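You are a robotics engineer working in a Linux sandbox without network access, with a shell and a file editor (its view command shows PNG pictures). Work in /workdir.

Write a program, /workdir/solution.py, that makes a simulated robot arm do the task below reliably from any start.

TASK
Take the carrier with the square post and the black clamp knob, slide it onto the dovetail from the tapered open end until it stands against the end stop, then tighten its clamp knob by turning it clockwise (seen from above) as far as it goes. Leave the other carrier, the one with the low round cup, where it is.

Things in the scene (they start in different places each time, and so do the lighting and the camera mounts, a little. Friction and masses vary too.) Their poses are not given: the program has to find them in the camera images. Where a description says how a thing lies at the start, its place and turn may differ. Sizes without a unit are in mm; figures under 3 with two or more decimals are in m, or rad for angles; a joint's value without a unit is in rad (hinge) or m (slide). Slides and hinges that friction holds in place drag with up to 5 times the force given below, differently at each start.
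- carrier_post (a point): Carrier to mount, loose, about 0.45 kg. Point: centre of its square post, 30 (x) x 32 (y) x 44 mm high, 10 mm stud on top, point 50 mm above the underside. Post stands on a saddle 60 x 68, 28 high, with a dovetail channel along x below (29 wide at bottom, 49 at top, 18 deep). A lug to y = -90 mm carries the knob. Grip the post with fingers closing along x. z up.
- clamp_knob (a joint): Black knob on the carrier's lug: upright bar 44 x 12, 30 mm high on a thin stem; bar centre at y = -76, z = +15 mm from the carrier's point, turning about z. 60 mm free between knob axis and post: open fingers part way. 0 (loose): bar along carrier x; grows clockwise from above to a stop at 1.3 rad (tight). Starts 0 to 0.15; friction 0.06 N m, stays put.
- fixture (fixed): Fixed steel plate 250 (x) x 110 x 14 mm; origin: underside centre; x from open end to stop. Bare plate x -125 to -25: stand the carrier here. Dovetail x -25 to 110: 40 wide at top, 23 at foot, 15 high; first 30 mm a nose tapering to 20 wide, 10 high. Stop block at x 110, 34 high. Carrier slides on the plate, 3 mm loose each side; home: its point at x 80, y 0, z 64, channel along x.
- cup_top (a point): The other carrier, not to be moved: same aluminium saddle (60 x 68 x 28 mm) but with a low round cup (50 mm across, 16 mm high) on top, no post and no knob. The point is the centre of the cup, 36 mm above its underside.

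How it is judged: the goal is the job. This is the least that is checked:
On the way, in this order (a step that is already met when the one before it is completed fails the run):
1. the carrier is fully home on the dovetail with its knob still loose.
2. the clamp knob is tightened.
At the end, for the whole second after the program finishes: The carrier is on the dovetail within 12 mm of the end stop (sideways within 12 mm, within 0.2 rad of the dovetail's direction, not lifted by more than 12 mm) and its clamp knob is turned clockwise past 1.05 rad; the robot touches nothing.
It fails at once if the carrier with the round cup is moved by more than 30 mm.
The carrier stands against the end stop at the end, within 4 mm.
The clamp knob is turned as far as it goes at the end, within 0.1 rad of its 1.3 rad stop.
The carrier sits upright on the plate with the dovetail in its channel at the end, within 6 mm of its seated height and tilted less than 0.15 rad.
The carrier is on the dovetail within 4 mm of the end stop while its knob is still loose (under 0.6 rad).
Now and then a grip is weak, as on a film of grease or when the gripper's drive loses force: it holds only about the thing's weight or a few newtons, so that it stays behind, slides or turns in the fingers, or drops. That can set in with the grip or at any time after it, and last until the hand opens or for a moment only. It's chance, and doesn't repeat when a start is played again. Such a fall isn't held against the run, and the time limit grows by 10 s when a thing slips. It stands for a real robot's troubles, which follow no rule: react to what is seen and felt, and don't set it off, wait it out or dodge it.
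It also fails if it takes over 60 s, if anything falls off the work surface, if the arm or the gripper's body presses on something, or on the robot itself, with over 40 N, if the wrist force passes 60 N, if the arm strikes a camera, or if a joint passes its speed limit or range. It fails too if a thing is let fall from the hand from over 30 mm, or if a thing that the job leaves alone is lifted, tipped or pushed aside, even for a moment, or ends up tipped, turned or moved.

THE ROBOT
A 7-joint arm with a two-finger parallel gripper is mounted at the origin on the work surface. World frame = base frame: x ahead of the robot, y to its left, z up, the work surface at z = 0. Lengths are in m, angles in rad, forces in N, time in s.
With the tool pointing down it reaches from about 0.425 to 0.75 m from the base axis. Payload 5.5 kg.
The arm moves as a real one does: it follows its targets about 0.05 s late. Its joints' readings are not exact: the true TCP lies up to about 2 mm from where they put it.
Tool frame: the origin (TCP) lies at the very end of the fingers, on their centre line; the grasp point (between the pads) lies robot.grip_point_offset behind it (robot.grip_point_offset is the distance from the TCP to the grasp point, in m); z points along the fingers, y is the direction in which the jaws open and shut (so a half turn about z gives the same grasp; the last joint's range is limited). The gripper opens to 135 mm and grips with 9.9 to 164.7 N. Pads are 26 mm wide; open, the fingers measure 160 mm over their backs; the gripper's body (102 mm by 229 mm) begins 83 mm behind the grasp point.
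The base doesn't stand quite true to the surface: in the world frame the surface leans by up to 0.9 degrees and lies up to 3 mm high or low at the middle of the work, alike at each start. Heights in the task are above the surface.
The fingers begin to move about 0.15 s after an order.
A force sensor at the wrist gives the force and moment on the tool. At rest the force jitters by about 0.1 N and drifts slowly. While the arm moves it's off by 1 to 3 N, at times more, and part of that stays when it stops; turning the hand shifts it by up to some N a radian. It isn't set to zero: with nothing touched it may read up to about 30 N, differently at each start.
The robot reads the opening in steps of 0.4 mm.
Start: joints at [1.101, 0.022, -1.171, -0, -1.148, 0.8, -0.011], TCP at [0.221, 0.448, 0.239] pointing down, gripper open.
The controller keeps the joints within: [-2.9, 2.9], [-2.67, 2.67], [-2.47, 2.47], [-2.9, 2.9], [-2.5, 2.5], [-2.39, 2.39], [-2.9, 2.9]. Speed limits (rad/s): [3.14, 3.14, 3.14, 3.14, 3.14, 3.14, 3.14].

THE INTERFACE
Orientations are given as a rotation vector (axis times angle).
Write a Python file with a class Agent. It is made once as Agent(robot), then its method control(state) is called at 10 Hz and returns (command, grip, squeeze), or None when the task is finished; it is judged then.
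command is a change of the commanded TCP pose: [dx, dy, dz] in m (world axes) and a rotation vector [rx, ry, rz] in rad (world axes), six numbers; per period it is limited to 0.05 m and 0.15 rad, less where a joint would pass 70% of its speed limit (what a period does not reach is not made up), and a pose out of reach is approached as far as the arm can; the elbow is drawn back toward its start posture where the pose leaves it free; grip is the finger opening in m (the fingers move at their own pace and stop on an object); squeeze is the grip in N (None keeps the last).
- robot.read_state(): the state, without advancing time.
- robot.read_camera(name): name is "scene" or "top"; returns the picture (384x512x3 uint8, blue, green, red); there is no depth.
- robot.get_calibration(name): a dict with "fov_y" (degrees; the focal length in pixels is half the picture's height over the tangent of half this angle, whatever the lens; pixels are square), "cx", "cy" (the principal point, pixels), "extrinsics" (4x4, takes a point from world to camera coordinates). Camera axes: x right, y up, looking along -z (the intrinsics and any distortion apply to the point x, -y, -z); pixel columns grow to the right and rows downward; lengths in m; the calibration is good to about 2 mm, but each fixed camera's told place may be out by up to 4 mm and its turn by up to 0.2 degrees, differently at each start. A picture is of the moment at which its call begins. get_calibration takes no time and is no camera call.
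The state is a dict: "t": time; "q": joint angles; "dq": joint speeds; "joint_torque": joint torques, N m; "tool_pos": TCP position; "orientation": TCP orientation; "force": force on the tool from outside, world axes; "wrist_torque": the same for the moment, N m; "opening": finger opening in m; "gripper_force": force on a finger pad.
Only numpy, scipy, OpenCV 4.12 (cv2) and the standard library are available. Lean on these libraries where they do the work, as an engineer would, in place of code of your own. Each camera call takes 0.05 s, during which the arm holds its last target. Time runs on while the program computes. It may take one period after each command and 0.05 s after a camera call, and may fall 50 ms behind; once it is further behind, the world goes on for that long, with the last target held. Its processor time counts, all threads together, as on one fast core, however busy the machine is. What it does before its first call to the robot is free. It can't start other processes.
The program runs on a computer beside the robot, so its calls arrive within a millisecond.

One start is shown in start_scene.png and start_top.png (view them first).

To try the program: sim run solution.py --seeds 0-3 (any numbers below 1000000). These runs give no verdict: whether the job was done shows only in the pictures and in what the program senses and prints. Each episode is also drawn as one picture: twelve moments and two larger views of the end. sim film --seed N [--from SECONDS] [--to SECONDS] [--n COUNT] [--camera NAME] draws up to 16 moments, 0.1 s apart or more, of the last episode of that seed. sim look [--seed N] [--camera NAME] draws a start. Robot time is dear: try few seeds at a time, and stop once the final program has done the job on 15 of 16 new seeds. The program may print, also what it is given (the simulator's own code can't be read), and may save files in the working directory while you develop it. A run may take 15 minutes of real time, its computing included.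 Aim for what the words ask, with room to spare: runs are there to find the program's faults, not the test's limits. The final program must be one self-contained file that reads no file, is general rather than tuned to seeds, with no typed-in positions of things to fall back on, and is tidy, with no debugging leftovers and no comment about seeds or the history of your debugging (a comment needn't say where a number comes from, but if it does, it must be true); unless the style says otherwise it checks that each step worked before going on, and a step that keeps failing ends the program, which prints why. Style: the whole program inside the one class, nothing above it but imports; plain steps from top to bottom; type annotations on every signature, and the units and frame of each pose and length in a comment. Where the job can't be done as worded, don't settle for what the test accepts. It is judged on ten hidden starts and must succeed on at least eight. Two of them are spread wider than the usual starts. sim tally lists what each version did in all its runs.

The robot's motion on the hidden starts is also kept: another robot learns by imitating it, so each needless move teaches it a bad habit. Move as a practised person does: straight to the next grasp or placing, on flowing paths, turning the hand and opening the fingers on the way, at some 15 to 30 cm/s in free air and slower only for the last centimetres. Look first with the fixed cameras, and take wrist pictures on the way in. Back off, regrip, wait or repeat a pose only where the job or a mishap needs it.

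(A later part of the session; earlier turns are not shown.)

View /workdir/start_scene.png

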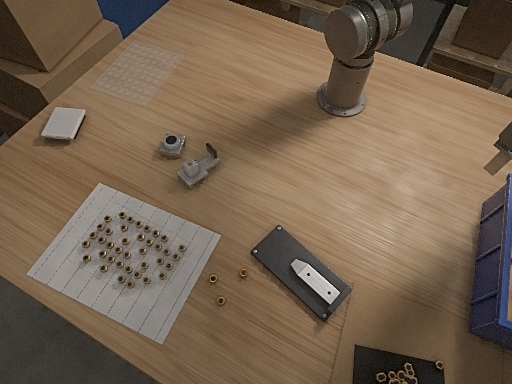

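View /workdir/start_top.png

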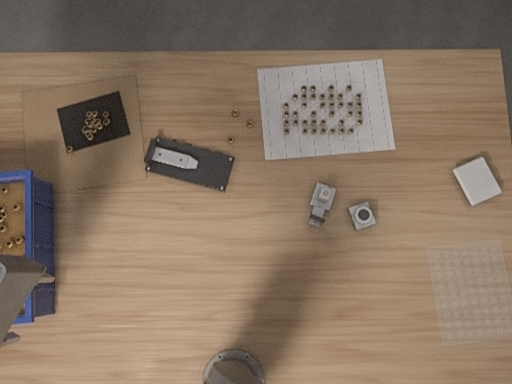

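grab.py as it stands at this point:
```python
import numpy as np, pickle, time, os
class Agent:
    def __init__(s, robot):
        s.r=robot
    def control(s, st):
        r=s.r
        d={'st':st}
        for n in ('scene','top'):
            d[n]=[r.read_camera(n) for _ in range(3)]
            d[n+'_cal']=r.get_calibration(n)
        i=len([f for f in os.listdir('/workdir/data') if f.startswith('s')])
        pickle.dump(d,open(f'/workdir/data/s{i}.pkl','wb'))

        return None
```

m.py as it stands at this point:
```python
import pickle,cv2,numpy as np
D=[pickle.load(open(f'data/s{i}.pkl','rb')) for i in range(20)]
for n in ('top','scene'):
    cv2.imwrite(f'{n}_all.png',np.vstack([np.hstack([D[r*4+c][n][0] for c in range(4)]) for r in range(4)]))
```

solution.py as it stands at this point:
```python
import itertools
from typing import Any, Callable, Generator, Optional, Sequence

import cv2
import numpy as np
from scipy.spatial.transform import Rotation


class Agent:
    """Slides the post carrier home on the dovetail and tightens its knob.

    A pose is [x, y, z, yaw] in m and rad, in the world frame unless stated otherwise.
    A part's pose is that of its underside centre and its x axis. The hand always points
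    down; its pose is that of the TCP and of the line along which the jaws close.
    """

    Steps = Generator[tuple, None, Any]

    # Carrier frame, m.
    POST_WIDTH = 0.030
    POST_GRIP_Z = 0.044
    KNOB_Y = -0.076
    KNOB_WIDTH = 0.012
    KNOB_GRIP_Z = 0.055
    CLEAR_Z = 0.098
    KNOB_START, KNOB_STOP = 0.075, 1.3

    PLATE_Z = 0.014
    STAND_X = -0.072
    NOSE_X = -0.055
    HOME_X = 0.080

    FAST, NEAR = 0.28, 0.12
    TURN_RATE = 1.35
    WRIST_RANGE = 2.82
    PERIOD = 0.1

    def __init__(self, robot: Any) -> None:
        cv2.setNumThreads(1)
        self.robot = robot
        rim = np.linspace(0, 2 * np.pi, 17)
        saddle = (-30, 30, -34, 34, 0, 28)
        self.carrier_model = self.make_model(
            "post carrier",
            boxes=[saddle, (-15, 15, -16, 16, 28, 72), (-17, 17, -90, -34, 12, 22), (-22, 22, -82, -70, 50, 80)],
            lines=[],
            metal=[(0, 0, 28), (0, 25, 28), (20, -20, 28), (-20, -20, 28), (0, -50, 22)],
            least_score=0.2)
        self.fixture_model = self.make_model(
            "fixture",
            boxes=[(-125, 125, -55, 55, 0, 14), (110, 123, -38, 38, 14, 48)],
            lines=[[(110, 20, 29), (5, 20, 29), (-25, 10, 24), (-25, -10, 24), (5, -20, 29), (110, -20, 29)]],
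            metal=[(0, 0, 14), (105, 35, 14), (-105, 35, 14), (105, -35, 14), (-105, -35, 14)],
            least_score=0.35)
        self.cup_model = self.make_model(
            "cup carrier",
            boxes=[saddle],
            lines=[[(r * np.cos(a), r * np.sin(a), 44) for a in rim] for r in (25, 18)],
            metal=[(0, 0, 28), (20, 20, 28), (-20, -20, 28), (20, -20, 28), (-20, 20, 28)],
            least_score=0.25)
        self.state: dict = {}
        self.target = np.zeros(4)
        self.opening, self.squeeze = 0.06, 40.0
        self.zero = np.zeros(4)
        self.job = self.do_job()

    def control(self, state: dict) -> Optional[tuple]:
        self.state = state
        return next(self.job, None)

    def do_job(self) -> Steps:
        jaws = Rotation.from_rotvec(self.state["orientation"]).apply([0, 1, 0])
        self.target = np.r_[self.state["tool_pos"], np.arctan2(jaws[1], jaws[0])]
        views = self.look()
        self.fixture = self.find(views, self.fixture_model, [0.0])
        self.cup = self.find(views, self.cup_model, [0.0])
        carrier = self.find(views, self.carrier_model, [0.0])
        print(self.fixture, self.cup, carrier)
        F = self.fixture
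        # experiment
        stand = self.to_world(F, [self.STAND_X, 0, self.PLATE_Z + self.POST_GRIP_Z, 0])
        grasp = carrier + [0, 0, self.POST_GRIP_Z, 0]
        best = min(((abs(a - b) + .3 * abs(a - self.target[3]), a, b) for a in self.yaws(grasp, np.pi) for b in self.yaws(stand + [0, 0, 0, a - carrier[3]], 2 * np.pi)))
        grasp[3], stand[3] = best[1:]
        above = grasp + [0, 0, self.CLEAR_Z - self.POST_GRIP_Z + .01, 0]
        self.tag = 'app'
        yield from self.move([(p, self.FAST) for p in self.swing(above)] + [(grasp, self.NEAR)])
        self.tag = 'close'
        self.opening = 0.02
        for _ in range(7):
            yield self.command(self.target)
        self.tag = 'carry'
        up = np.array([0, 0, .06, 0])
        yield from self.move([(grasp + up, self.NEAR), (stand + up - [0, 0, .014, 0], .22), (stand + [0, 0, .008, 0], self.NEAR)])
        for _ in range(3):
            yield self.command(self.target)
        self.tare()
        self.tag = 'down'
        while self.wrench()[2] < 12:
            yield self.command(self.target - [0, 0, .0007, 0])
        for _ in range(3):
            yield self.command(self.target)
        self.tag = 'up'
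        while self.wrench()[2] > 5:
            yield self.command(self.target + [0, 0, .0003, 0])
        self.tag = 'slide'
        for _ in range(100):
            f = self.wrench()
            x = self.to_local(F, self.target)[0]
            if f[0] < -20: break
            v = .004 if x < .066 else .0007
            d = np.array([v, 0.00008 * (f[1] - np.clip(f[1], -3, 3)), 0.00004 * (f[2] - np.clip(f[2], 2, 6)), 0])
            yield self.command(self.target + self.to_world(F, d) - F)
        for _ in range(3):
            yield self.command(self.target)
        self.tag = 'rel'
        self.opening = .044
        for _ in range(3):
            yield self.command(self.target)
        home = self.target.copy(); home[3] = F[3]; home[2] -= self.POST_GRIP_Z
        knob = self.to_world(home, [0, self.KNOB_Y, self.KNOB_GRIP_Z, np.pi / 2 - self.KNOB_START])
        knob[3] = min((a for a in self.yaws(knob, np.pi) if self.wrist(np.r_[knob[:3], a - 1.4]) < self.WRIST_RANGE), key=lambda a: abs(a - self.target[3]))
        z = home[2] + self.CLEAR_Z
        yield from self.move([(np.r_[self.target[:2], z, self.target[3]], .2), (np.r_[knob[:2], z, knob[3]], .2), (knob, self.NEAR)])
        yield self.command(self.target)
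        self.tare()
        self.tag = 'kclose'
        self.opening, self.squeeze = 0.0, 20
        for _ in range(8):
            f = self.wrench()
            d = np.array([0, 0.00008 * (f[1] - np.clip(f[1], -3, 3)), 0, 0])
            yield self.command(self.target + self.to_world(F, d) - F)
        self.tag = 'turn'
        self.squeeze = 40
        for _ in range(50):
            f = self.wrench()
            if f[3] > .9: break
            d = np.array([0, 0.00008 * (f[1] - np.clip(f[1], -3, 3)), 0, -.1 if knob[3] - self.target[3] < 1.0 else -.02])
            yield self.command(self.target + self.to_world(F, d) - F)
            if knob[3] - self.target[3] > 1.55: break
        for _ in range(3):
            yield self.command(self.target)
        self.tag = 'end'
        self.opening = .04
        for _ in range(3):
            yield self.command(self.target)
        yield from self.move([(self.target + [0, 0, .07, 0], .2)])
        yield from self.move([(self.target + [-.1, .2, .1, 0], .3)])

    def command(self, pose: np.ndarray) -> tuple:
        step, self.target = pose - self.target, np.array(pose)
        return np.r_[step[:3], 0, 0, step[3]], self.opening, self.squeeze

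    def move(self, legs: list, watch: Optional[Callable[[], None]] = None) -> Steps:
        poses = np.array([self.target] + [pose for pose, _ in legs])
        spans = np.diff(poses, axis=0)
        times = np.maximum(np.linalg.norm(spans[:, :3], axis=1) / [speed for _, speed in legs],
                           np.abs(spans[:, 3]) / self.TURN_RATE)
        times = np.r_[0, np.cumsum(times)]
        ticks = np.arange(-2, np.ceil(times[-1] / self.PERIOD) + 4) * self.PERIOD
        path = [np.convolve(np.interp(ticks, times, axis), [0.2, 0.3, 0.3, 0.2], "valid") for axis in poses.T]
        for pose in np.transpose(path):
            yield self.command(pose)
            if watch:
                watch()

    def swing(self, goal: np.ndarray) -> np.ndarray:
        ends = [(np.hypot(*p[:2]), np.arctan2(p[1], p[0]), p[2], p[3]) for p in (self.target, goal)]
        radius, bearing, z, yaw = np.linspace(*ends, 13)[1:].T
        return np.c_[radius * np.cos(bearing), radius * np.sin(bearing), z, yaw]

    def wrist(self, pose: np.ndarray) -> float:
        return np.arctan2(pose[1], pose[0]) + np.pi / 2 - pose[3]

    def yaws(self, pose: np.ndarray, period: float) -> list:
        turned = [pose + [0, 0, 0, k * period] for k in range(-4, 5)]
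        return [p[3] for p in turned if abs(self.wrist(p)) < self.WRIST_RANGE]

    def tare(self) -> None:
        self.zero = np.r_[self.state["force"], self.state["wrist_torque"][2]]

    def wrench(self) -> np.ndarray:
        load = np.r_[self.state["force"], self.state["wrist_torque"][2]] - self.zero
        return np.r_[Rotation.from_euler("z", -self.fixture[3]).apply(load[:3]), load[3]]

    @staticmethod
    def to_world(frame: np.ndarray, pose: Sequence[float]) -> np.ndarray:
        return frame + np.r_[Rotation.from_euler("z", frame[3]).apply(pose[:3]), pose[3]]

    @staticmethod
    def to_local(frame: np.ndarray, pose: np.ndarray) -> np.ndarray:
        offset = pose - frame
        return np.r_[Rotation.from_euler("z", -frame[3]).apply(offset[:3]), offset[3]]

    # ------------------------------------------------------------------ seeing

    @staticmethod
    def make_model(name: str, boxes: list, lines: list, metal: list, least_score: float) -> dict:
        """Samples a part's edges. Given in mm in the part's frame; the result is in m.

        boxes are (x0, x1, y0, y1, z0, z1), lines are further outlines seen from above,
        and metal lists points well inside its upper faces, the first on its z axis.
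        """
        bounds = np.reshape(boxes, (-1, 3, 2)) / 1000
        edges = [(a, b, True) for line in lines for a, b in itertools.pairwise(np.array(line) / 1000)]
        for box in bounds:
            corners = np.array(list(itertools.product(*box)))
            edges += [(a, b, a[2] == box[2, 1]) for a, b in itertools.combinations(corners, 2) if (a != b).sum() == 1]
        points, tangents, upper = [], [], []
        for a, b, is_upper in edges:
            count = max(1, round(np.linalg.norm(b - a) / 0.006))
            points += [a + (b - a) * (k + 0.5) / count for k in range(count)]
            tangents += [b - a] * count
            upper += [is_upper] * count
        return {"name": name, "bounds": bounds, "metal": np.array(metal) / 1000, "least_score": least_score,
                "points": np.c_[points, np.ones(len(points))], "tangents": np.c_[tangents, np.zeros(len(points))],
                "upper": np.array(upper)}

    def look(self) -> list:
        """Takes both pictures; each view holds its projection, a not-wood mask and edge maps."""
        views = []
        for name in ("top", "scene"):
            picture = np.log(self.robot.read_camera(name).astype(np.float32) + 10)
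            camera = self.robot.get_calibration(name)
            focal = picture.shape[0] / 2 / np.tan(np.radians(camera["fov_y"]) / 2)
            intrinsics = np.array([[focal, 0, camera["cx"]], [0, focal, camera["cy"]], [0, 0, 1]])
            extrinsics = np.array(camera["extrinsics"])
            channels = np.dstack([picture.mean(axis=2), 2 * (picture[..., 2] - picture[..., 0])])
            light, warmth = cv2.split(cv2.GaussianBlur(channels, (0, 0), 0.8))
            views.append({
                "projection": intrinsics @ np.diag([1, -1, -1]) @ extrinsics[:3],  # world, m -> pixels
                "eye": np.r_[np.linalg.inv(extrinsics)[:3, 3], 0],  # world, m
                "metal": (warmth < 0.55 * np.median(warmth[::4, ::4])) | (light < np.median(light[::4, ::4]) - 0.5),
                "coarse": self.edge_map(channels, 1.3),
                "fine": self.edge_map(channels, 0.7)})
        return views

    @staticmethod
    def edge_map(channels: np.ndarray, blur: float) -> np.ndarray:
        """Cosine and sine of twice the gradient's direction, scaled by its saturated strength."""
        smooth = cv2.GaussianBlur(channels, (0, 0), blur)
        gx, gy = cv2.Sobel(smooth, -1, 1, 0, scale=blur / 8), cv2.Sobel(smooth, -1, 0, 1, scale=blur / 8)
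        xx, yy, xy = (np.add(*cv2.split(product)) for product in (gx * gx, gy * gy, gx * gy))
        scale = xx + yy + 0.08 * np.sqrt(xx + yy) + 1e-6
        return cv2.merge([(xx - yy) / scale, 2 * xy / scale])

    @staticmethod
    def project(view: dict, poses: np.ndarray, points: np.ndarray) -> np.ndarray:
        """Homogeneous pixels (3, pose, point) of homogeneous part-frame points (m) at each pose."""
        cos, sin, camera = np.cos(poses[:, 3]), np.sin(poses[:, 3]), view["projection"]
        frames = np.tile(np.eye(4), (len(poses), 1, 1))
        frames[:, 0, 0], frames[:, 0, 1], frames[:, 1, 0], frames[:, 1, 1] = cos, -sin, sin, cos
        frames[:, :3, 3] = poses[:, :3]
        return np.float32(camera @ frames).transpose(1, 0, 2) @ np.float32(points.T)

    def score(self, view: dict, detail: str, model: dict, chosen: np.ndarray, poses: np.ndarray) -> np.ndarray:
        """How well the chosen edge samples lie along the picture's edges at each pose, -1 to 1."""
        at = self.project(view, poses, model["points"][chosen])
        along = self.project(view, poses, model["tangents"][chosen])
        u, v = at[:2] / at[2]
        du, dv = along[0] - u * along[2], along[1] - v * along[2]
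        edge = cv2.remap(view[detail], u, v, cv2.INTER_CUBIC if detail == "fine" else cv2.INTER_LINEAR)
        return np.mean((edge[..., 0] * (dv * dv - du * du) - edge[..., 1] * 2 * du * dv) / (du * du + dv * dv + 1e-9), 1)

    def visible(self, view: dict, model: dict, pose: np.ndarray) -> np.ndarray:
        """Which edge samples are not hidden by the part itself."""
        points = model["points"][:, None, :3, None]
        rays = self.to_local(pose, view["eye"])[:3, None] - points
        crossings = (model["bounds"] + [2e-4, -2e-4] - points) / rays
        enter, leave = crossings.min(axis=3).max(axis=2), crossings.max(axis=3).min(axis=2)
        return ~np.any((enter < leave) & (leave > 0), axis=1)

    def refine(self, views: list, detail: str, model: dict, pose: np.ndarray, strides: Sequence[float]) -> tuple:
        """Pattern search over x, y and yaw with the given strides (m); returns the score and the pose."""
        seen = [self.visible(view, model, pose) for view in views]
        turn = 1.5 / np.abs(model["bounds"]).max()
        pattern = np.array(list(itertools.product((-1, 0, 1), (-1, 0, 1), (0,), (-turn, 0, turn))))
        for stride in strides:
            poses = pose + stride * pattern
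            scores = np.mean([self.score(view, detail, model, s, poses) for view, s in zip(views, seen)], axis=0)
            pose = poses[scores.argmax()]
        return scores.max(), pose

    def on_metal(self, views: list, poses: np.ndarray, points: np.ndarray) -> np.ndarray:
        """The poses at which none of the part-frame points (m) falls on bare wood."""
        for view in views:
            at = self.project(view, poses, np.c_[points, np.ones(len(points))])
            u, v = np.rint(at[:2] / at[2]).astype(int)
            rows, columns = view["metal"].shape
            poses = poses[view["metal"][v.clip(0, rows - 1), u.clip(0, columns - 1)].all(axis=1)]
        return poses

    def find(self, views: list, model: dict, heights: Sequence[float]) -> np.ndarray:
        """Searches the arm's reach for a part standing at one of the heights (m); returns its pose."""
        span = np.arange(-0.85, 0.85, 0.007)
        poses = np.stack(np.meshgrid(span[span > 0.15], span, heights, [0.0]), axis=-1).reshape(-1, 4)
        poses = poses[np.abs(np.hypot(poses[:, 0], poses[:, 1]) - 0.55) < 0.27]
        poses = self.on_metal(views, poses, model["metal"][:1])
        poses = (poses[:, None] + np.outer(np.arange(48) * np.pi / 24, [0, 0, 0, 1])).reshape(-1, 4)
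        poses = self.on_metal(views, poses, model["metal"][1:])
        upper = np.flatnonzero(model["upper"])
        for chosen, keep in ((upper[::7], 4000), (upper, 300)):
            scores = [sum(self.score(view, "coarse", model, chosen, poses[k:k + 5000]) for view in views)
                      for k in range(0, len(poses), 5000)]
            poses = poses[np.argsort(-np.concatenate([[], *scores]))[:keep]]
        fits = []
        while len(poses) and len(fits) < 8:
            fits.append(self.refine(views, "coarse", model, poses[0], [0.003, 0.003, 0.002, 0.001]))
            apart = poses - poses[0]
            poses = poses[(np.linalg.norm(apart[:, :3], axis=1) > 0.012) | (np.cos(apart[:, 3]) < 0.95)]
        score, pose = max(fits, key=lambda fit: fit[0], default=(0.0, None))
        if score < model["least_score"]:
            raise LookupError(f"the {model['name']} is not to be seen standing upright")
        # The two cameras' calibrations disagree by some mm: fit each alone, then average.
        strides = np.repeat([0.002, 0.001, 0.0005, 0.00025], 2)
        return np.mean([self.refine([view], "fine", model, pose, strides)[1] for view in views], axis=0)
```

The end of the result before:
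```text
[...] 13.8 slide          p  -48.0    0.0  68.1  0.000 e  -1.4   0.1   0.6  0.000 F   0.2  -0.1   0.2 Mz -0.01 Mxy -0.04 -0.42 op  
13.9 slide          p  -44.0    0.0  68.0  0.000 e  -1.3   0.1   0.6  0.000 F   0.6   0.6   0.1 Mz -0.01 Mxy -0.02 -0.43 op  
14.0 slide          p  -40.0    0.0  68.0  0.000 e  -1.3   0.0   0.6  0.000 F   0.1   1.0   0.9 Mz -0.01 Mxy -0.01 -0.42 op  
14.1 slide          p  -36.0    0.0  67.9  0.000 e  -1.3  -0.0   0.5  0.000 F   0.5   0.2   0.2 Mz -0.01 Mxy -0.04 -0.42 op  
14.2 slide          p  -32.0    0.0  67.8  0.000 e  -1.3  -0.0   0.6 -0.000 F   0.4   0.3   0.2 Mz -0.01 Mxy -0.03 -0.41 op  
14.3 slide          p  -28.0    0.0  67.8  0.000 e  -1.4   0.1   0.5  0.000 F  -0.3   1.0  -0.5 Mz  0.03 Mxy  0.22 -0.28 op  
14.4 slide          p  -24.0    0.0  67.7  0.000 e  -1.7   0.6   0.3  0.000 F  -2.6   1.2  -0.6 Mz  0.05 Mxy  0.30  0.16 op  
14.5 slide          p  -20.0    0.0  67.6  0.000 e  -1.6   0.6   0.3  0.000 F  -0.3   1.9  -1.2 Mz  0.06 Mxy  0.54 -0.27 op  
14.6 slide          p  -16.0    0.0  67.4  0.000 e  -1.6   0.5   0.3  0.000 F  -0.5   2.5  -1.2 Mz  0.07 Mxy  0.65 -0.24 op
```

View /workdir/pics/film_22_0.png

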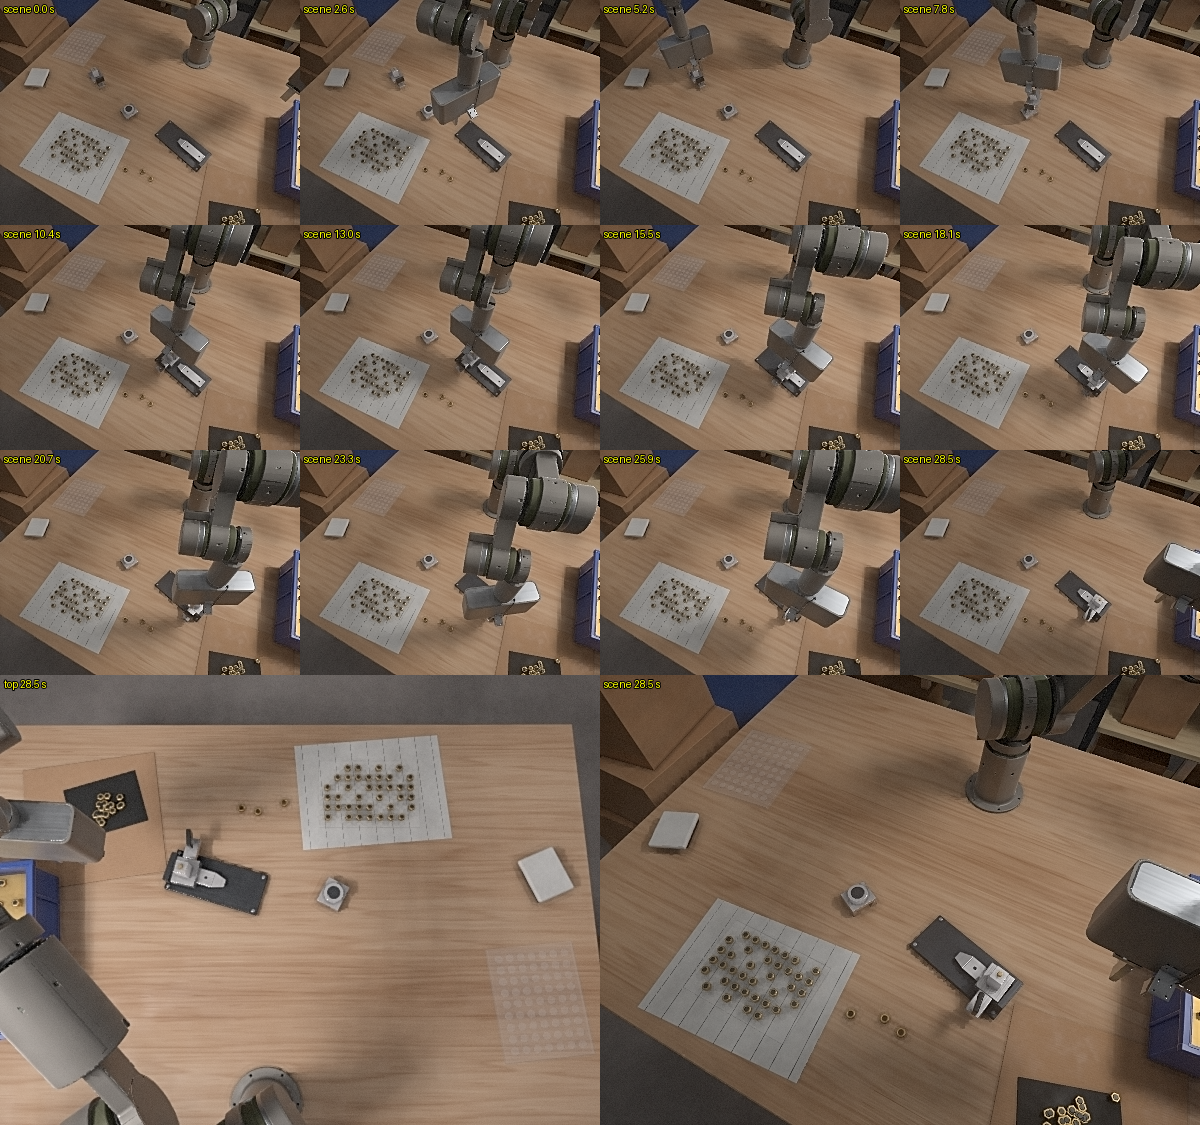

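```bash
cd /workdir; python3 - <<'E'
src=open('solution.py').read()
seeing=src[src.index('    # ------------------------------------------------------------------ seeing'):]
head='''import itertools
from collections import deque
from typing import Any, Generator, Optional, Sequence

import cv2
import numpy as np
from scipy.spatial.transform import Rotation


class Agent:
    """Slides the post carrier home on the dovetail and tightens its knob.

    A pose is [x, y, z, yaw] in m and rad, in the world frame unless stated otherwise.
    A part's pose is that of its underside centre and its x axis. The hand always points
    down; its pose is that of the TCP and of the line along which the jaws close.
    A load is [fx, fy, fz, mz] on the tool in N and N m, along the fixture's axes.
    Steps are generators that yield one command a period and raise RuntimeError on a mishap.
    """

    Steps = Generator[tuple, None, Any]

    # Carrier frame, m.
    POST_WIDTH = 0.030
    POST_GRIP_Z = 0.044  # TCP when holding the post
    KNOB_Y = -0.076
    KNOB_WIDTH = 0.012
    KNOB_GRIP_Z = 0.055  # TCP when holding the knob
    CLEAR_Z = 0.102  # TCP when passing over stud and knob
    # Knob angles, rad, clockwise from the carrier's x axis.
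    KNOB_LOOSE, KNOB_TIGHT = 0.075, 1.3
    # Fixture frame, m: where the carrier's pose lies.
    PLATE_Z = 0.014
    STAND_X = -0.072  # on the bare plate
    NOSE_X = -0.055  # where the nose enters the channel
    HOME_X = 0.080
    STOP_X = 0.117  # middle of the stop block
    # World frame, m: the carrier's underside on its way, beside the cup or over it.
    CARRY_Z, CARRY_OVER_Z = 0.046, 0.075
    # Finger openings, m.
    OPEN_WIDE, OPEN_NARROW = 0.064, 0.044
    # Squeezes, N. The light one lets the post give in the pads when the carrier lands.
    FIRM, LIGHT = 40.0, 18.0
    # Speeds, m/s.
    FREE, LADEN, NEAR, SLIDE, LAND, CREEP = 0.29, 0.22, 0.13, 0.09, 0.045, 0.025
    TURN_RATE = 1.35  # rad/s
    WRIST_RANGE = 2.82  # rad, the part of the last joint's range that is used
    PERIOD = 0.1  # s
    TRIES = 4

    def __init__(self, robot: Any) -> None:
        cv2.setNumThreads(1)
        self.robot = robot
        # Shapes in mm, each in its part's frame.
        rim = np.linspace(0, 2 * np.pi, 17)
        saddle = (-30, 30, -34, 34, 0, 28)
        self.carrier_model = self.make_model(
            "post carrier",
            boxes=[saddle, (-15, 15, -16, 16, 28, 72), (-17, 17, -90, -34, 12, 22), (-22, 22, -82, -70, 50, 80)],
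            lines=[],
            metal=[(0, 0, 28), (0, 25, 28), (20, -20, 28), (-20, -20, 28), (0, -50, 22)],
            least_score=0.2)
        self.fixture_model = self.make_model(
            "fixture",
            boxes=[(-125, 125, -55, 55, 0, 14), (110, 123, -38, 38, 14, 48)],
            lines=[[(110, 20, 29), (5, 20, 29), (-25, 10, 24), (-25, -10, 24), (5, -20, 29), (110, -20, 29)]],
            metal=[(0, 0, 14), (105, 35, 14), (-105, 35, 14), (105, -35, 14), (-105, -35, 14)],
            least_score=0.35)
        self.cup_model = self.make_model(
            "cup carrier",
            boxes=[saddle],
            lines=[[(r * np.cos(a), r * np.sin(a), 44) for a in rim] for r in (25, 18)],
            metal=[(0, 0, 28), (20, 20, 28), (-20, -20, 28), (20, -20, 28), (-20, 20, 28)],
            least_score=0.25)
        self.fixture, self.cup = np.zeros(4), np.zeros(4)  # poses, set by the first look
        self.carrier: Optional[np.ndarray] = None  # pose, or None while it is not known to stand anywhere
        self.state: dict = {}
        self.readings: deque = deque(maxlen=3)  # latest wrist readings, N and N m, world axes
        self.zero = np.zeros(4)  # the reading that counts as no load
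        self.target = np.zeros(4)  # commanded hand pose
        self.opening, self.squeeze = self.OPEN_WIDE, self.FIRM
        self.job = self.do_job()

    def control(self, state: dict) -> Optional[tuple]:
        self.state = state
        self.readings.append(np.r_[state["force"], state["wrist_torque"][2]])
        return next(self.job, None)

    # ------------------------------------------------------------------ the job

    def do_job(self) -> Steps:
        self.target = self.hand()
        self.target[3] = self.wrist(self.target) + self.target[3] - self.state["q"][6]
        self.target = self.hand()
        try:
            views = self.look()
            self.fixture = self.find(views, self.fixture_model, [0.0])
            self.cup = self.find(views, self.cup_model, [0.0])
            self.carrier = self.find(views, self.carrier_model, [0.0])
            yield from self.mount()
            yield from self.tighten()
        except (LookupError, RuntimeError) as reason:
            print(f"Giving up: {reason}.")
        yield from self.release(self.OPEN_NARROW)
        yield from self.move([(self.target + [0, 0, 0.05, 0], self.LADEN)])

    def mount(self) -> Steps:
        """Brings the carrier from wherever it stands to the end stop."""
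        for _ in range(self.TRIES):
            try:
                if self.carrier is None:
                    yield from self.look_again()
                turn = yield from self.take_post()
                if not self.is_lined_up():
                    held_well = yield from self.stand_on_plate(turn)
                    if not held_well:
                        yield from self.release(self.OPEN_WIDE)
                        yield from self.take_post()
                yield from self.slide_home()
                return
            except RuntimeError as mishap:
                print(f"{self.state['t']:.1f} s: {mishap}.")
                yield from self.put_down()
        raise RuntimeError("the carrier could not be brought home")

    def take_post(self) -> Steps:
        """Grips the post; returns the turn (rad) that will line the carrier up with the dovetail."""
        grasp = self.carrier + [0, 0, self.POST_GRIP_Z, 0]
        shortest = self.wrap(self.fixture[3] - self.carrier[3])
        grasp[3], turn = min(
            itertools.product(self.jaw_yaws(grasp), shortest + np.array([0, -2, 2]) * np.pi),
            key=lambda way: 100 * abs(sum(way) - self.yaw_on_fixture(sum(way)))
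            + abs(way[1]) + 0.3 * abs(way[0] - self.target[3]))
        self.opening, self.squeeze = self.OPEN_WIDE, self.FIRM
        yield from self.reach(grasp, self.carrier[2] + self.CLEAR_Z)
        yield from self.close_on("post", self.POST_WIDTH)
        return turn

    def is_lined_up(self) -> bool:
        """Whether the carrier stands on the plate, facing the dovetail or already on it."""
        x, y, _, yaw = self.to_local(self.fixture, self.carrier)  # fixture frame
        return -0.1 < x < 0.1 and abs(y) < 0.012 and abs(self.wrap(yaw)) < 0.3

    def stand_on_plate(self, turn: float) -> Steps:
        """Carries the carrier to the bare plate, turning it (rad); returns whether this grip will do to slide it."""
        goal = self.to_world(self.fixture, [self.STAND_X, 0, self.PLATE_Z, 0])
        lined_up_yaw = self.target[3] + turn
        goal[3] = self.carrier[3] + self.yaw_on_fixture(lined_up_yaw) - self.target[3]
        hold = self.target - self.carrier  # hand pose less carrier pose
        route = self.plan_route(goal) + hold
        floor = goal + hold - [0, 0, 0.012, 0]
        legs = [(route[0], self.NEAR)] + [(pose, self.LADEN) for pose in route[1:]] + [(floor, self.LAND)]
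        airborne_z, empty_fz = self.target[2] + 0.015, self.zero[2]
        self.carrier = None
        for pose in self.path(legs):
            yield self.command(pose)
            self.check_grip("post", self.POST_WIDTH)
            if np.hypot(*self.load()[:2]) > 15:
                raise RuntimeError("the carrier bumped into something")
            if np.linalg.norm(pose[:2] - goal[:2]) < 0.01 and pose[2] < route[-1][2] - 0.001:
                self.squeeze = self.LIGHT
                if self.load()[2] > 5:
                    break
            elif self.hand()[2] > airborne_z:
                if min(reading[2] for reading in self.readings) > empty_fz - 1.2:
                    raise RuntimeError("the carrier's weight is not in the hand")
                self.tare()
        else:
            raise RuntimeError("the carrier did not meet the plate")
        height = self.hand()[2] - (goal + hold)[2]  # m above the expected landing
        yield self.command(np.r_[route[-1][:2], self.hand()[2], route[-1][3]])
        self.carrier = goal
        return height < 0.012 and abs(self.target[3] - lined_up_yaw) < 0.02

    def slide_home(self) -> Steps:
        """Pushes the carrier along the dovetail, giving way to its flanks, until the stop is felt."""
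        self.squeeze = self.FIRM
        askew = self.wrap(self.fixture[3] - self.target[3], np.pi)
        x, y = self.to_local(self.fixture, self.target)[:2]  # fixture frame
        if x < self.NOSE_X and (abs(askew) > 0.05 or abs(y) > 0.003):
            yield from self.move([(self.shifted([0, -y, 0, askew]), self.LAND)])
            self.tare()
        speed = 0.0
        for _ in range(100):
            fx, fy, fz, _ = self.load()
            askew = self.wrap(self.fixture[3] - self.target[3], np.pi)
            to_go = self.HOME_X - self.to_local(self.fixture, self.target)[0]  # m
            speed = min(speed + 0.03, np.clip(4 * (to_go - 0.004), self.CREEP, self.SLIDE))
            if np.hypot(fx, fy) > 10:
                speed = self.CREEP
            step = [speed * self.PERIOD, self.give(fy, -2.5, 2.5), self.give(fz, -3, 9) / 2, np.clip(askew, -0.03, 0.03)]
            before = self.to_local(self.fixture, self.hand())[0]
            yield self.command(self.shifted(step))
            x, y = self.to_local(self.fixture, self.hand())[:2]  # fixture frame
            self.carrier = self.to_world(self.fixture, [x, y, self.PLATE_Z, 0])
            self.check_grip("post", self.POST_WIDTH)
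            stalled = x - before < 0.0006
            if stalled and self.load()[0] < -13 and abs(x - self.HOME_X) < 0.011:
                print(f"{self.state['t']:.1f} s: the carrier is against the stop, at x = {1000 * x:.1f} mm.")
                return
            if np.linalg.norm(self.load()[:3]) > 35 or x > self.HOME_X + 0.015:
                break
        self.carrier = None
        raise RuntimeError("the carrier does not run home")

    def tighten(self) -> Steps:
        """Changes from the post to the knob and turns it to its stop."""
        home = np.r_[self.hand()[:3], self.fixture[3]] - [0, 0, self.POST_GRIP_Z, 0]
        grasp = self.to_world(home, [0, self.KNOB_Y, self.KNOB_GRIP_Z, np.pi / 2 - self.KNOB_LOOSE])
        usable = [yaw for yaw in self.jaw_yaws(grasp) if self.wrist(np.r_[grasp[:3], yaw - 1.5]) < self.WRIST_RANGE]
        grasp[3] = min(usable, key=lambda yaw: abs(yaw - self.target[3]))
        zero_yaw = grasp[3] + self.KNOB_LOOSE  # the hand's yaw with the knob at 0
        yield from self.release(self.OPEN_NARROW)
        for _ in range(self.TRIES):
            try:
                self.squeeze = self.LIGHT
                yield from self.reach(grasp, home[2] + self.CLEAR_Z)
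                yield from self.close_on("knob", self.KNOB_WIDTH)
                yield from self.turn_knob(zero_yaw)
                return
            except RuntimeError as mishap:
                print(f"{self.state['t']:.1f} s: {mishap}.")
                lag = np.clip((self.state["opening"] - self.KNOB_WIDTH) / 0.026, 0, 1)  # rad, bar behind the pads
                grasp[3] = np.clip(self.hand()[3] + lag, zero_yaw - self.KNOB_TIGHT + 0.15, zero_yaw - self.KNOB_LOOSE)
                yield from self.release(self.OPEN_NARROW)
        raise RuntimeError("the knob could not be tightened")

    def turn_knob(self, zero_yaw: float) -> Steps:
        """Turns clockwise until the moment rises well above the knob's friction."""
        self.squeeze = self.FIRM
        drag = []  # N m, while the knob still runs free
        rate = 0.0
        while (to_go := self.KNOB_TIGHT - (zero_yaw - self.target[3])) > -0.25:
            fx, fy, fz, _ = self.load()
            rate = min(rate + 0.5, np.clip(5 * to_go, 0.25, 1.2))  # rad/s
            step = [self.give(fx, -15, 15), self.give(fy, -3, 3), self.give(fz, -8, 8) / 2, -rate * self.PERIOD]
            yield self.command(self.shifted(step))
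            self.check_grip("knob", self.KNOB_WIDTH)
            angle, moment = zero_yaw - self.hand()[3], self.load()[3]
            if angle < self.KNOB_TIGHT - 0.15:
                drag.append(moment)
                if moment > 1.2:
                    raise RuntimeError("the knob is stuck short of its stop")
            elif moment > np.median(drag[-4:] or [0.3]) + 0.4:
                print(f"{self.state['t']:.1f} s: the knob is tight, at {angle:.2f} rad and {moment:.2f} N m.")
                return
        raise RuntimeError("the knob's stop was not felt")

    def put_down(self) -> Steps:
        """After a mishap: stops, lowers whatever still hangs in the fingers and lets go."""
        yield self.command(self.hand())
        if self.carrier is None and self.opening == 0 and self.state["opening"] > 0.004:
            self.squeeze = self.LIGHT
            self.tare()
            for pose in self.path([(np.r_[self.target[:2], self.POST_GRIP_Z, self.target[3]], self.LAND)]):
                if self.load()[2] > 5 or self.readings[-1][2] > self.empty_fz + 5:
                    break
                yield self.command(pose)
        yield from self.release(self.OPEN_WIDE)

    def look_again(self) -> Steps:
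        """Swings the arm out of the cameras' way and finds the carrier anew."""
        bearing = np.arctan2(self.target[1], self.target[0]) + 0.7
        aside = np.array([0.47 * np.cos(bearing), 0.47 * np.sin(bearing), 0.24, self.target[3] + 0.7])
        risen = np.r_[self.target[:2], 0.14, self.target[3]]
        yield from self.move([(risen, self.LADEN)] + [(pose, self.FREE) for pose in self.swing(risen, aside)])
        self.carrier = self.find(self.look(), self.carrier_model, [0.0, self.PLATE_Z / 2, self.PLATE_Z])

    # ------------------------------------------------------------------ the hand

    def reach(self, grasp: np.ndarray, clear_z: float) -> Steps:
        """Brings the open hand down on a grasp pose, crossing over at clear_z (m) or higher."""
        legs = [(grasp, self.NEAR)]
        offset = grasp - self.target
        if np.hypot(*offset[:2]) > 0.015 or abs(offset[3]) > 0.6:
            risen = np.r_[self.target[:2], max(self.target[2], clear_z), self.target[3]]
            crossing = [(pose, self.FREE) for pose in self.swing(risen, np.r_[grasp[:2], clear_z, grasp[3]])]
            legs = [(risen, self.LADEN)] + crossing + legs
        self.tare()
        for pose in self.path(legs):
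            yield self.command(pose)
            if np.linalg.norm(self.load()[:3]) > 20:
                self.carrier = None
                raise RuntimeError("the fingers ran into something")
            if np.linalg.norm(self.load()[:3]) < 5:
                self.tare()

    def close_on(self, name: str, width: float) -> Steps:
        """Closes on a thing of the given width (m), moving the hand to centre it if it will not budge."""
        self.opening = 0.0
        for _ in range(12):
            fx, fy, _, _ = self.load()
            yield self.command(self.shifted([self.give(fx, -6, 6), self.give(fy, -4, 4), 0, 0]))
            if self.state["gripper_force"] > 0.7 * self.squeeze and self.state["opening"] < width + 0.0015:
                break
        self.check_grip(name, width)

    def check_grip(self, name: str, width: float) -> None:
        """Raises unless the jaws are pressing on a thing of the given width (m)."""
        if self.state["opening"] < width - 0.004:
            self.carrier = None
            raise RuntimeError(f"the {name} is not in the fingers")
        if self.state["opening"] > width + 0.004:
            raise RuntimeError(f"the {name} is forcing the fingers apart")

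    def release(self, opening: float) -> Steps:
        """Opens the fingers (m) and takes any strain off the arm."""
        loose = min(self.state["opening"] + 0.004, opening - 0.001)
        self.opening = opening
        for _ in range(10):
            if self.state["opening"] > loose:
                break
            yield self.command(self.hand())

    # ------------------------------------------------------------------ moving

    def plan_route(self, goal: np.ndarray) -> np.ndarray:
        """Carrier poses to above the goal: the shortest arc that keeps it clear of the cup and the stop block."""
        share = np.linspace(0, 1, 21)[:, None]
        line = self.carrier + share * (goal - self.carrier)
        shifts = np.mgrid[-0.2:0.201:0.02, -0.2:0.201:0.02, :1, :1].reshape(4, -1).T  # of the arc's middle, m
        routes = line + 4 * share * (1 - share) * shifts[:, None]
        # Discs that cover the parts from above: centres as complex x + iy, radii in m.
        centres = routes[..., 0] + 1j * routes[..., 1]
        knobs = centres + 1j * self.KNOB_Y * np.exp(1j * routes[..., 3])
        stop = self.to_world(self.fixture, [self.STOP_X, 0, 0, 0])
        gaps = np.min([np.abs(disc - complex(*obstacle[:2])) - radius - 0.045
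                       for disc, radius in ((centres, 0.045), (knobs, 0.025)) for obstacle in (self.cup, stop)], axis=0)
        crowding = np.maximum(np.minimum(0.035, gaps[:, 0] - 0.003) - gaps.min(axis=1), 0)
        overreach = np.maximum(np.abs(np.abs(centres) - 0.56).max(axis=1) - 0.18, 0)
        lengths = np.abs(np.diff(centres)).sum(axis=1)
        best = np.argmin(lengths + 10 * crowding + 20 * overreach)
        routes[best, :, 2] = self.CARRY_Z if gaps[best].min() > 0.012 else self.CARRY_OVER_Z
        return routes[best]

    @staticmethod
    def swing(start: np.ndarray, end: np.ndarray) -> np.ndarray:
        """Hand poses along an arc about the base, which stays within the arm's reach."""
        ends = [(np.hypot(x, y), np.arctan2(y, x), z, yaw) for x, y, z, yaw in (start, end)]
        radius, bearing, z, yaw = np.linspace(*ends, 13)[1:].T
        return np.c_[radius * np.cos(bearing), radius * np.sin(bearing), z, yaw]

    def path(self, legs: list) -> np.ndarray:
        """One hand pose a period through legs of (pose, speed in m/s), with rounded corners and soft ends."""
        poses = np.array([self.target] + [pose for pose, _ in legs])
        spans = np.diff(poses, axis=0)
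        durations = np.maximum(np.linalg.norm(spans[:, :3], axis=1) / [speed for _, speed in legs],
                               np.abs(spans[:, 3]) / self.TURN_RATE)
        times = np.r_[0, np.cumsum(durations)]
        ticks = np.arange(-2, np.ceil(times[-1] / self.PERIOD) + 4) * self.PERIOD
        return np.transpose([np.convolve(np.interp(ticks, times, axis), [0.2, 0.3, 0.3, 0.2], "valid")
                             for axis in poses.T])

    def move(self, legs: list) -> Steps:
        """Follows legs of (pose, speed in m/s)."""
        for pose in self.path(legs):
            yield self.command(pose)

    def command(self, pose: np.ndarray) -> tuple:
        """The order that moves the hand's target to the pose."""
        step, self.target = pose - self.target, np.array(pose)
        return np.r_[step[:3], 0, 0, step[3]], self.opening, self.squeeze

    def shifted(self, step: Sequence[float]) -> np.ndarray:
        """The hand's target moved by a step (m and rad) along the fixture's axes."""
        return self.target + self.to_world(self.fixture, step) - self.fixture

    @staticmethod
    def give(force: float, low: float, high: float) -> float:
        """How far (m) to give way in one period to a force (N) outside the band from low to high."""
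        return 1e-4 * (force - np.clip(force, low, high))

    @staticmethod
    def wrist(pose: np.ndarray) -> float:
        """The last joint's angle (rad) at a hand pose; it is zero with the jaws across the arm's plane."""
        return np.arctan2(pose[1], pose[0]) + np.pi / 2 - pose[3]

    def jaw_yaws(self, pose: np.ndarray) -> list:
        """The hand yaws (rad) that give this grasp within the last joint's range."""
        turned = [pose + [0, 0, 0, k * np.pi] for k in range(-5, 6)]
        return [option[3] for option in turned if abs(self.wrist(option)) < self.WRIST_RANGE]

    def yaw_on_fixture(self, yaw: float) -> float:
        """The nearest hand yaw (rad) that the last joint can keep all along the dovetail."""
        neutral = [self.wrist(self.to_world(self.fixture, [x, 0, 0, -self.fixture[3]]))
                   for x in (self.STAND_X, self.HOME_X)]
        return np.clip(yaw, max(neutral) - self.WRIST_RANGE, min(neutral) + self.WRIST_RANGE)

    # ------------------------------------------------------------------ feeling and frames

    def hand(self) -> np.ndarray:
        """The measured hand pose, its yaw counted in the same turn as the target's."""
        jaws = Rotation.from_rotvec(self.state["orientation"]).apply([0, 1, 0])
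        return np.r_[self.state["tool_pos"], self.target[3] + self.wrap(np.arctan2(jaws[1], jaws[0]) - self.target[3])]

    def tare(self) -> None:
        self.zero = np.median(self.readings, axis=0)

    def load(self) -> np.ndarray:
        """The load on the tool since the last tare."""
        return self.to_local(np.r_[0, 0, 0, self.fixture[3]], self.readings[-1] - self.zero) + [0, 0, 0, self.fixture[3]]

    @staticmethod
    def wrap(angle: float, period: float = 2 * np.pi) -> float:
        """The equivalent angle (rad) nearest to zero."""
        return (angle + period / 2) % period - period / 2

    @staticmethod
    def to_world(frame: np.ndarray, pose: Sequence[float]) -> np.ndarray:
        """A pose given in a part's frame, in the world frame."""
        return frame + np.r_[Rotation.from_euler("z", frame[3]).apply(pose[:3]), pose[3]]

    @staticmethod
    def to_local(frame: np.ndarray, pose: np.ndarray) -> np.ndarray:
        """A world pose in a part's frame."""
        offset = pose - frame
        return np.r_[Rotation.from_euler("z", -frame[3]).apply(offset[:3]), offset[3]]

'''
head=head.replace('''        self.target = self.hand()
        self.target[3] = self.wrist(self.target) + self.target[3] - self.state["q"][6]
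        self.target = self.hand()
''','''        self.target[3] = self.wrist(np.r_[self.state["tool_pos"], self.state["q"][6]])
        self.target = self.hand()
''').replace('''        return self.to_local(np.r_[0, 0, 0, self.fixture[3]], self.readings[-1] - self.zero) + [0, 0, 0, self.fixture[3]]
''','''        change = self.readings[-1] - self.zero
        return np.r_[Rotation.from_euler("z", -self.fixture[3]).apply(change[:3]), change[3]]
''').replace('''        airborne_z, empty_fz = self.target[2] + 0.015, self.zero[2]
''','''        airborne_z = self.target[2] + 0.015
''').replace('> empty_fz - 1.2','> self.empty_fz - 1.2').replace('''        self.opening = 0.0
        for _ in range(12):''','''        self.opening, self.empty_fz = 0.0, self.zero[2]
        for _ in range(12):''').replace('''        self.target = np.zeros(4)  # commanded''','''        self.empty_fz = 0.0  # N, the vertical reading with nothing in the hand
        self.target = np.zeros(4)  # commanded''')
open('solution.py','w').write(head+seeing)
E
cat > mk.sh <<'E'
#!/bin/bash
# builds dev.py = solution + logging + a measuring look after the job (+ optional extra file)
sed 's/^class Agent:/class Base:/' solution.py > dev.py
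cat >> dev.py <<'P'

import pickle, os, time
class Agent(Base):
    def __init__(s, robot):
        super().__init__(robot); s.log=[]; s.pics=[]; s.main=s.job; s.job=s.all()
    def look(s):
        s.pics.append({n:(s.robot.read_camera(n),s.robot.get_calibration(n)) for n in ('top','scene')})
        class Fake:
            def read_camera(_,n): return s.pics[-1][n][0]
            def get_calibration(_,n): return s.pics[-1][n][1]
        r=s.robot; s.robot=Fake(); v=super().look(); s.robot=r
        return v
    def all(s):
        yield from s.main
        print('done at',s.state['t'])
        try:
            yield from s.look_again()
            print('final carrier in fixture', (s.to_local(s.fixture,s.carrier)*1000).round(1), 'cup moved',((s.find(s.look(),s.cup_model,[0.])-s.cup)[:2]*1000).round(1))
        except LookupError as e: print(e)
    def meddle(s,c,tag): return c
    def control(s, st):
        prev=s.target.copy()
        c=super().control(st)
        g=s.main; names=[]
        while g is not None and g.gi_frame is not None: names.append(g.gi_code.co_name); g=g.gi_yieldfrom
        tag='/'.join(names[-1:])
        s.log.append(dict(st=st,tag=tag,prev=prev,w=s.load(),fix=s.fixture,sq=s.squeeze,op=s.opening,efz=s.empty_fz,cup=s.cup))
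        if c is None:
            i=len([f for f in os.listdir('/workdir/data') if f.startswith('run')])
            while True:
                try: f=open(f'/workdir/data/run{i}.pkl','xb'); break
                except FileExistsError: i+=1
            pickle.dump((s.log,s.pics),f); f.close(); print('log',i)
            return c
        return s.meddle(c,tag)
P
cat $1 >> dev.py < /dev/null
E
cat > plan.py <<'E'
import pickle,numpy as np,time,itertools,cv2
from solution import Agent
class Rb:
    def __init__(s,d): s.d=d
    def read_camera(s,n): return s.d[n][0]
    def get_calibration(s,n): return s.d[n+'_cal']
ims=[]
for i in range(20):
    d=pickle.load(open(f'data/s{i}.pkl','rb')); a=Agent(Rb(d)); t=time.process_time(); a.control(d['st']); t=time.process_time()-t
    g=a.job.gi_yieldfrom.gi_yieldfrom.gi_frame.f_locals; grasp,turn=g['grasp'],g['turn']
    goal=a.to_world(a.fixture,[a.STAND_X,0,0,0]); y=a.yaw_on_fixture(grasp[3]+turn); goal[3]=a.carrier[3]+y-grasp[3]
    r=a.plan_route(goal)
    print(i,'cpu %.2f q7 %.2f turn %.2f short %.2f z %.3f len %.3f straight %.3f'%(t,a.wrist(grasp),turn,y-grasp[3]-turn,r[0,2],np.linalg.norm(np.diff(r[:,:2],axis=0),axis=1).sum(),np.linalg.norm(r[0,:2]-r[-1,:2])),np.hypot(*(a.cup-a.carrier)[:2]).round(3))
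    v=a.look()[0]; im=d['top'][0].copy()
    p=a.project(v,r*[1,1,0,1],np.array([[0,0,.03,1],[0,-.09,.03,1]])); p=(p[:2]/p[2]).transpose(1,2,0).astype(int)
    for q in p: cv2.line(im,tuple(map(int,q[0])),tuple(map(int,q[1])),(0,255,0)); cv2.circle(im,tuple(map(int,q[0])),2,(0,0,255),-1)
    ims.append(im[70:310,110:450])
cv2.imwrite('z.png',np.vstack([np.hstack(ims[k:k+5]) for k in range(0,20,5)]))
E
python3 plan.py
```

View /workdir/z.png

```text
0 cpu 1.21 q7 -1.84 turn -1.29 short 0.00 z 0.046 len 0.656 straight 0.525 0.297
1 cpu 1.37 q7 -2.13 turn -1.07 short 0.00 z 0.046 len 0.636 straight 0.571 0.279
2 cpu 1.39 q7 1.47 turn 1.77 short 0.00 z 0.046 len 0.270 straight 0.270 0.205
3 cpu 1.83 q7 -2.39 turn 1.20 short -0.00 z 0.046 len 0.623 straight 0.537 0.249
4 cpu 1.78 q7 -1.75 turn -1.08 short 0.00 z 0.046 len 0.587 straight 0.471 0.174
5 cpu 1.79 q7 -1.62 turn -1.21 short 0.00 z 0.046 len 0.538 straight 0.483 0.154
6 cpu 1.85 q7 -0.17 turn 0.29 short 0.00 z 0.046 len 0.333 straight 0.333 0.177
7 cpu 1.35 q7 2.61 turn 2.95 short 0.00 z 0.046 len 0.270 straight 0.270 0.26
8 cpu 1.47 q7 1.98 turn 2.29 short 0.00 z 0.046 len 0.196 straight 0.196 0.327
9 cpu 2.04 q7 -1.57 turn -0.96 short 0.00 z 0.046 len 0.696 straight 0.655 0.254
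10 cpu 1.74 q7 -1.28 turn 1.65 short 0.00 z 0.046 len 0.238 straight 0.238 0.351
11 cpu 1.37 q7 -1.88 turn -1.38 short 0.00 z 0.046 len 0.540 straight 0.530 0.221
12 cpu 1.11 q7 0.96 turn 1.19 short 0.00 z 0.046 len 0.379 straight 0.257 0.11
13 cpu 1.91 q7 0.10 turn 3.59 short 0.00 z 0.046 len 0.569 straight 0.510 0.118
14 cpu 1.71 q7 -2.29 turn 0.76 short 0.00 z 0.046 len 0.190 straight 0.190 0.214
15 cpu 2.08 q7 0.44 turn 0.80 short 0.00 z 0.046 len 0.302 straight 0.252 0.12
16 cpu 1.76 q7 0.12 turn -2.40 short 0.43 z 0.046 len 0.254 straight 0.254 0.145
17 cpu 1.14 q7 -0.21 turn 0.30 short 0.00 z 0.046 len 0.318 straight 0.318 0.185
18 cpu 1.98 q7 -1.20 turn -0.98 short 0.00 z 0.046 len 0.267 straight 0.267 0.113
19 cpu 1.80 q7 -2.15 turn -2.05 short 0.00 z 0.046 len 0.333 straight 0.333 0.144
```

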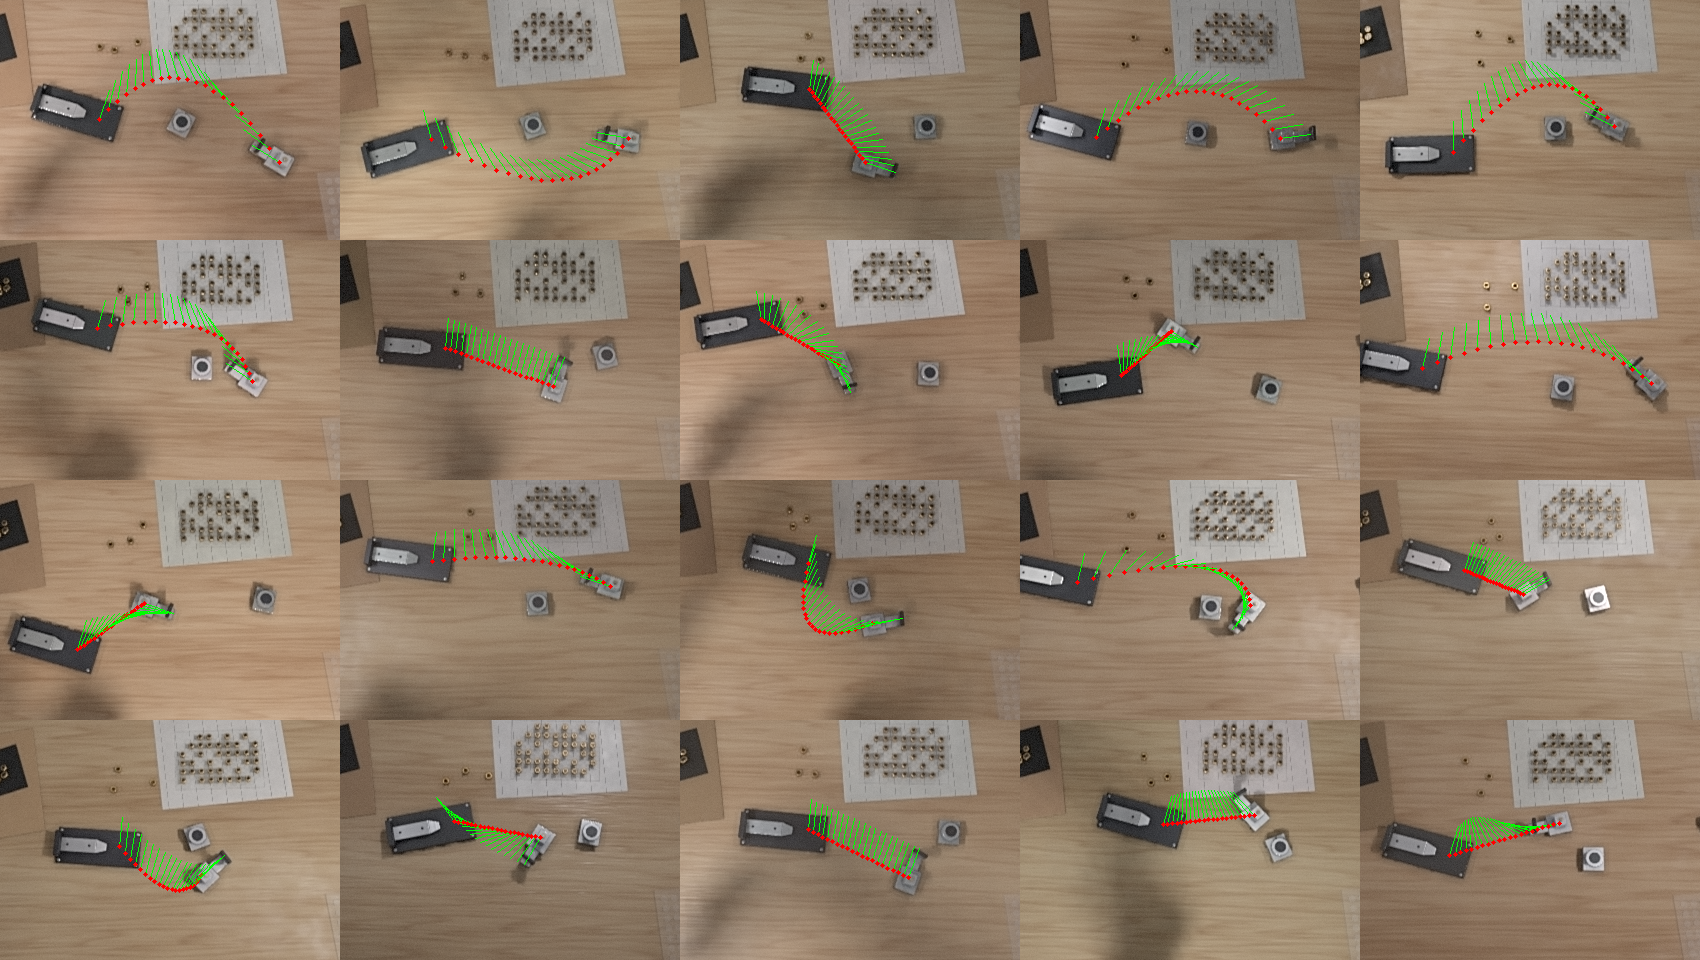

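```bash
cd /workdir; python3 - <<'E'
s=open('solution.py').read()
s=s.replace('''        lengths = np.abs(np.diff(centres)).sum(axis=1)
        best = np.argmin(lengths + 10 * crowding + 20 * overreach)
''','''        wrists = self.wrist((routes + self.target - self.carrier).T)
        overturn = np.maximum(np.abs(wrists).max(axis=0) - self.WRIST_RANGE, 0)
        lengths = np.abs(np.diff(centres)).sum(axis=1)
        best = np.argmin(lengths + 10 * crowding + 20 * overreach + 20 * overturn)
''')
open('solution.py','w').write(s)
E
bash mk.sh; sim run dev.py --seeds 12-13;  sim run dev.py --seeds 16; sim run dev.py --seeds 7
```

```text
seed 12: ran (21.32 s, 1.02 s of it while the program computed)
  peaks (forces smoothed over 0.04 s; joint_speed as a share of its limit): {'wrist_N': 41.43, 'joint_speed': 0.41}
  printed:
    11.8 s: the carrier is against the stop, at x = 79.3 mm.
    12.1 s: the fingers ran into something.
    16.3 s: the knob is tight, at 1.33 rad and 0.59 N m.
    done at 17.0583
    final carrier in fixture [80.4 -2.4 14.   2. ] cup moved [0. 0.]
    log 2
seed 13: ran (20.01 s, 0.61 s of it while the program computed)
  peaks (forces smoothed over 0.04 s; joint_speed as a share of its limit): {'wrist_N': 32.44, 'joint_speed': 0.45}
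  printed:
    11.4 s: the carrier is against the stop, at x = 78.9 mm.
    11.7 s: the fingers ran into something.
    15.1 s: the knob is tight, at 1.33 rad and 1.12 N m.
    done at 15.9
    final carrier in fixture [78.8 -1.2 14.  28.7] cup moved [ 0.1 -0.1]
    log 1
seed 12 drawn, picture: /workdir/pics/film_24_12.png
seed 13 drawn, picture: /workdir/pics/film_24_13.png
2 run
seed 16: ran (23.44 s, 1.14 s of it while the program computed)
  peaks (forces smoothed over 0.04 s; joint_speed as a share of its limit): {'wrist_N': 33.04, 'joint_speed': 0.45}
  printed:
    4.9 s: the post is not in the fingers.
    14.9 s: the carrier is against the stop, at x = 80.1 mm.
    19.0 s: the knob is tight, at 1.31 rad and 0.48 N m.
    done at 19.7583
    the post carrier is not to be seen standing upright
    log 3
seed 16 drawn, picture: /workdir/pics/film_25_16.png
1 run
seed 7: stopped at 18.09 s: the force at the wrist passed 60 N (18.09 s, 0.78 s of it while the program computed)
  peaks (forces smoothed over 0.04 s; joint_speed as a share of its limit): {'wrist_N': 60.07, 'joint_speed': 0.22}
  printed:
    10.9 s: the carrier does not run home.
seed 7 drawn, picture: /workdir/pics/film_26_7.png
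1 run
```

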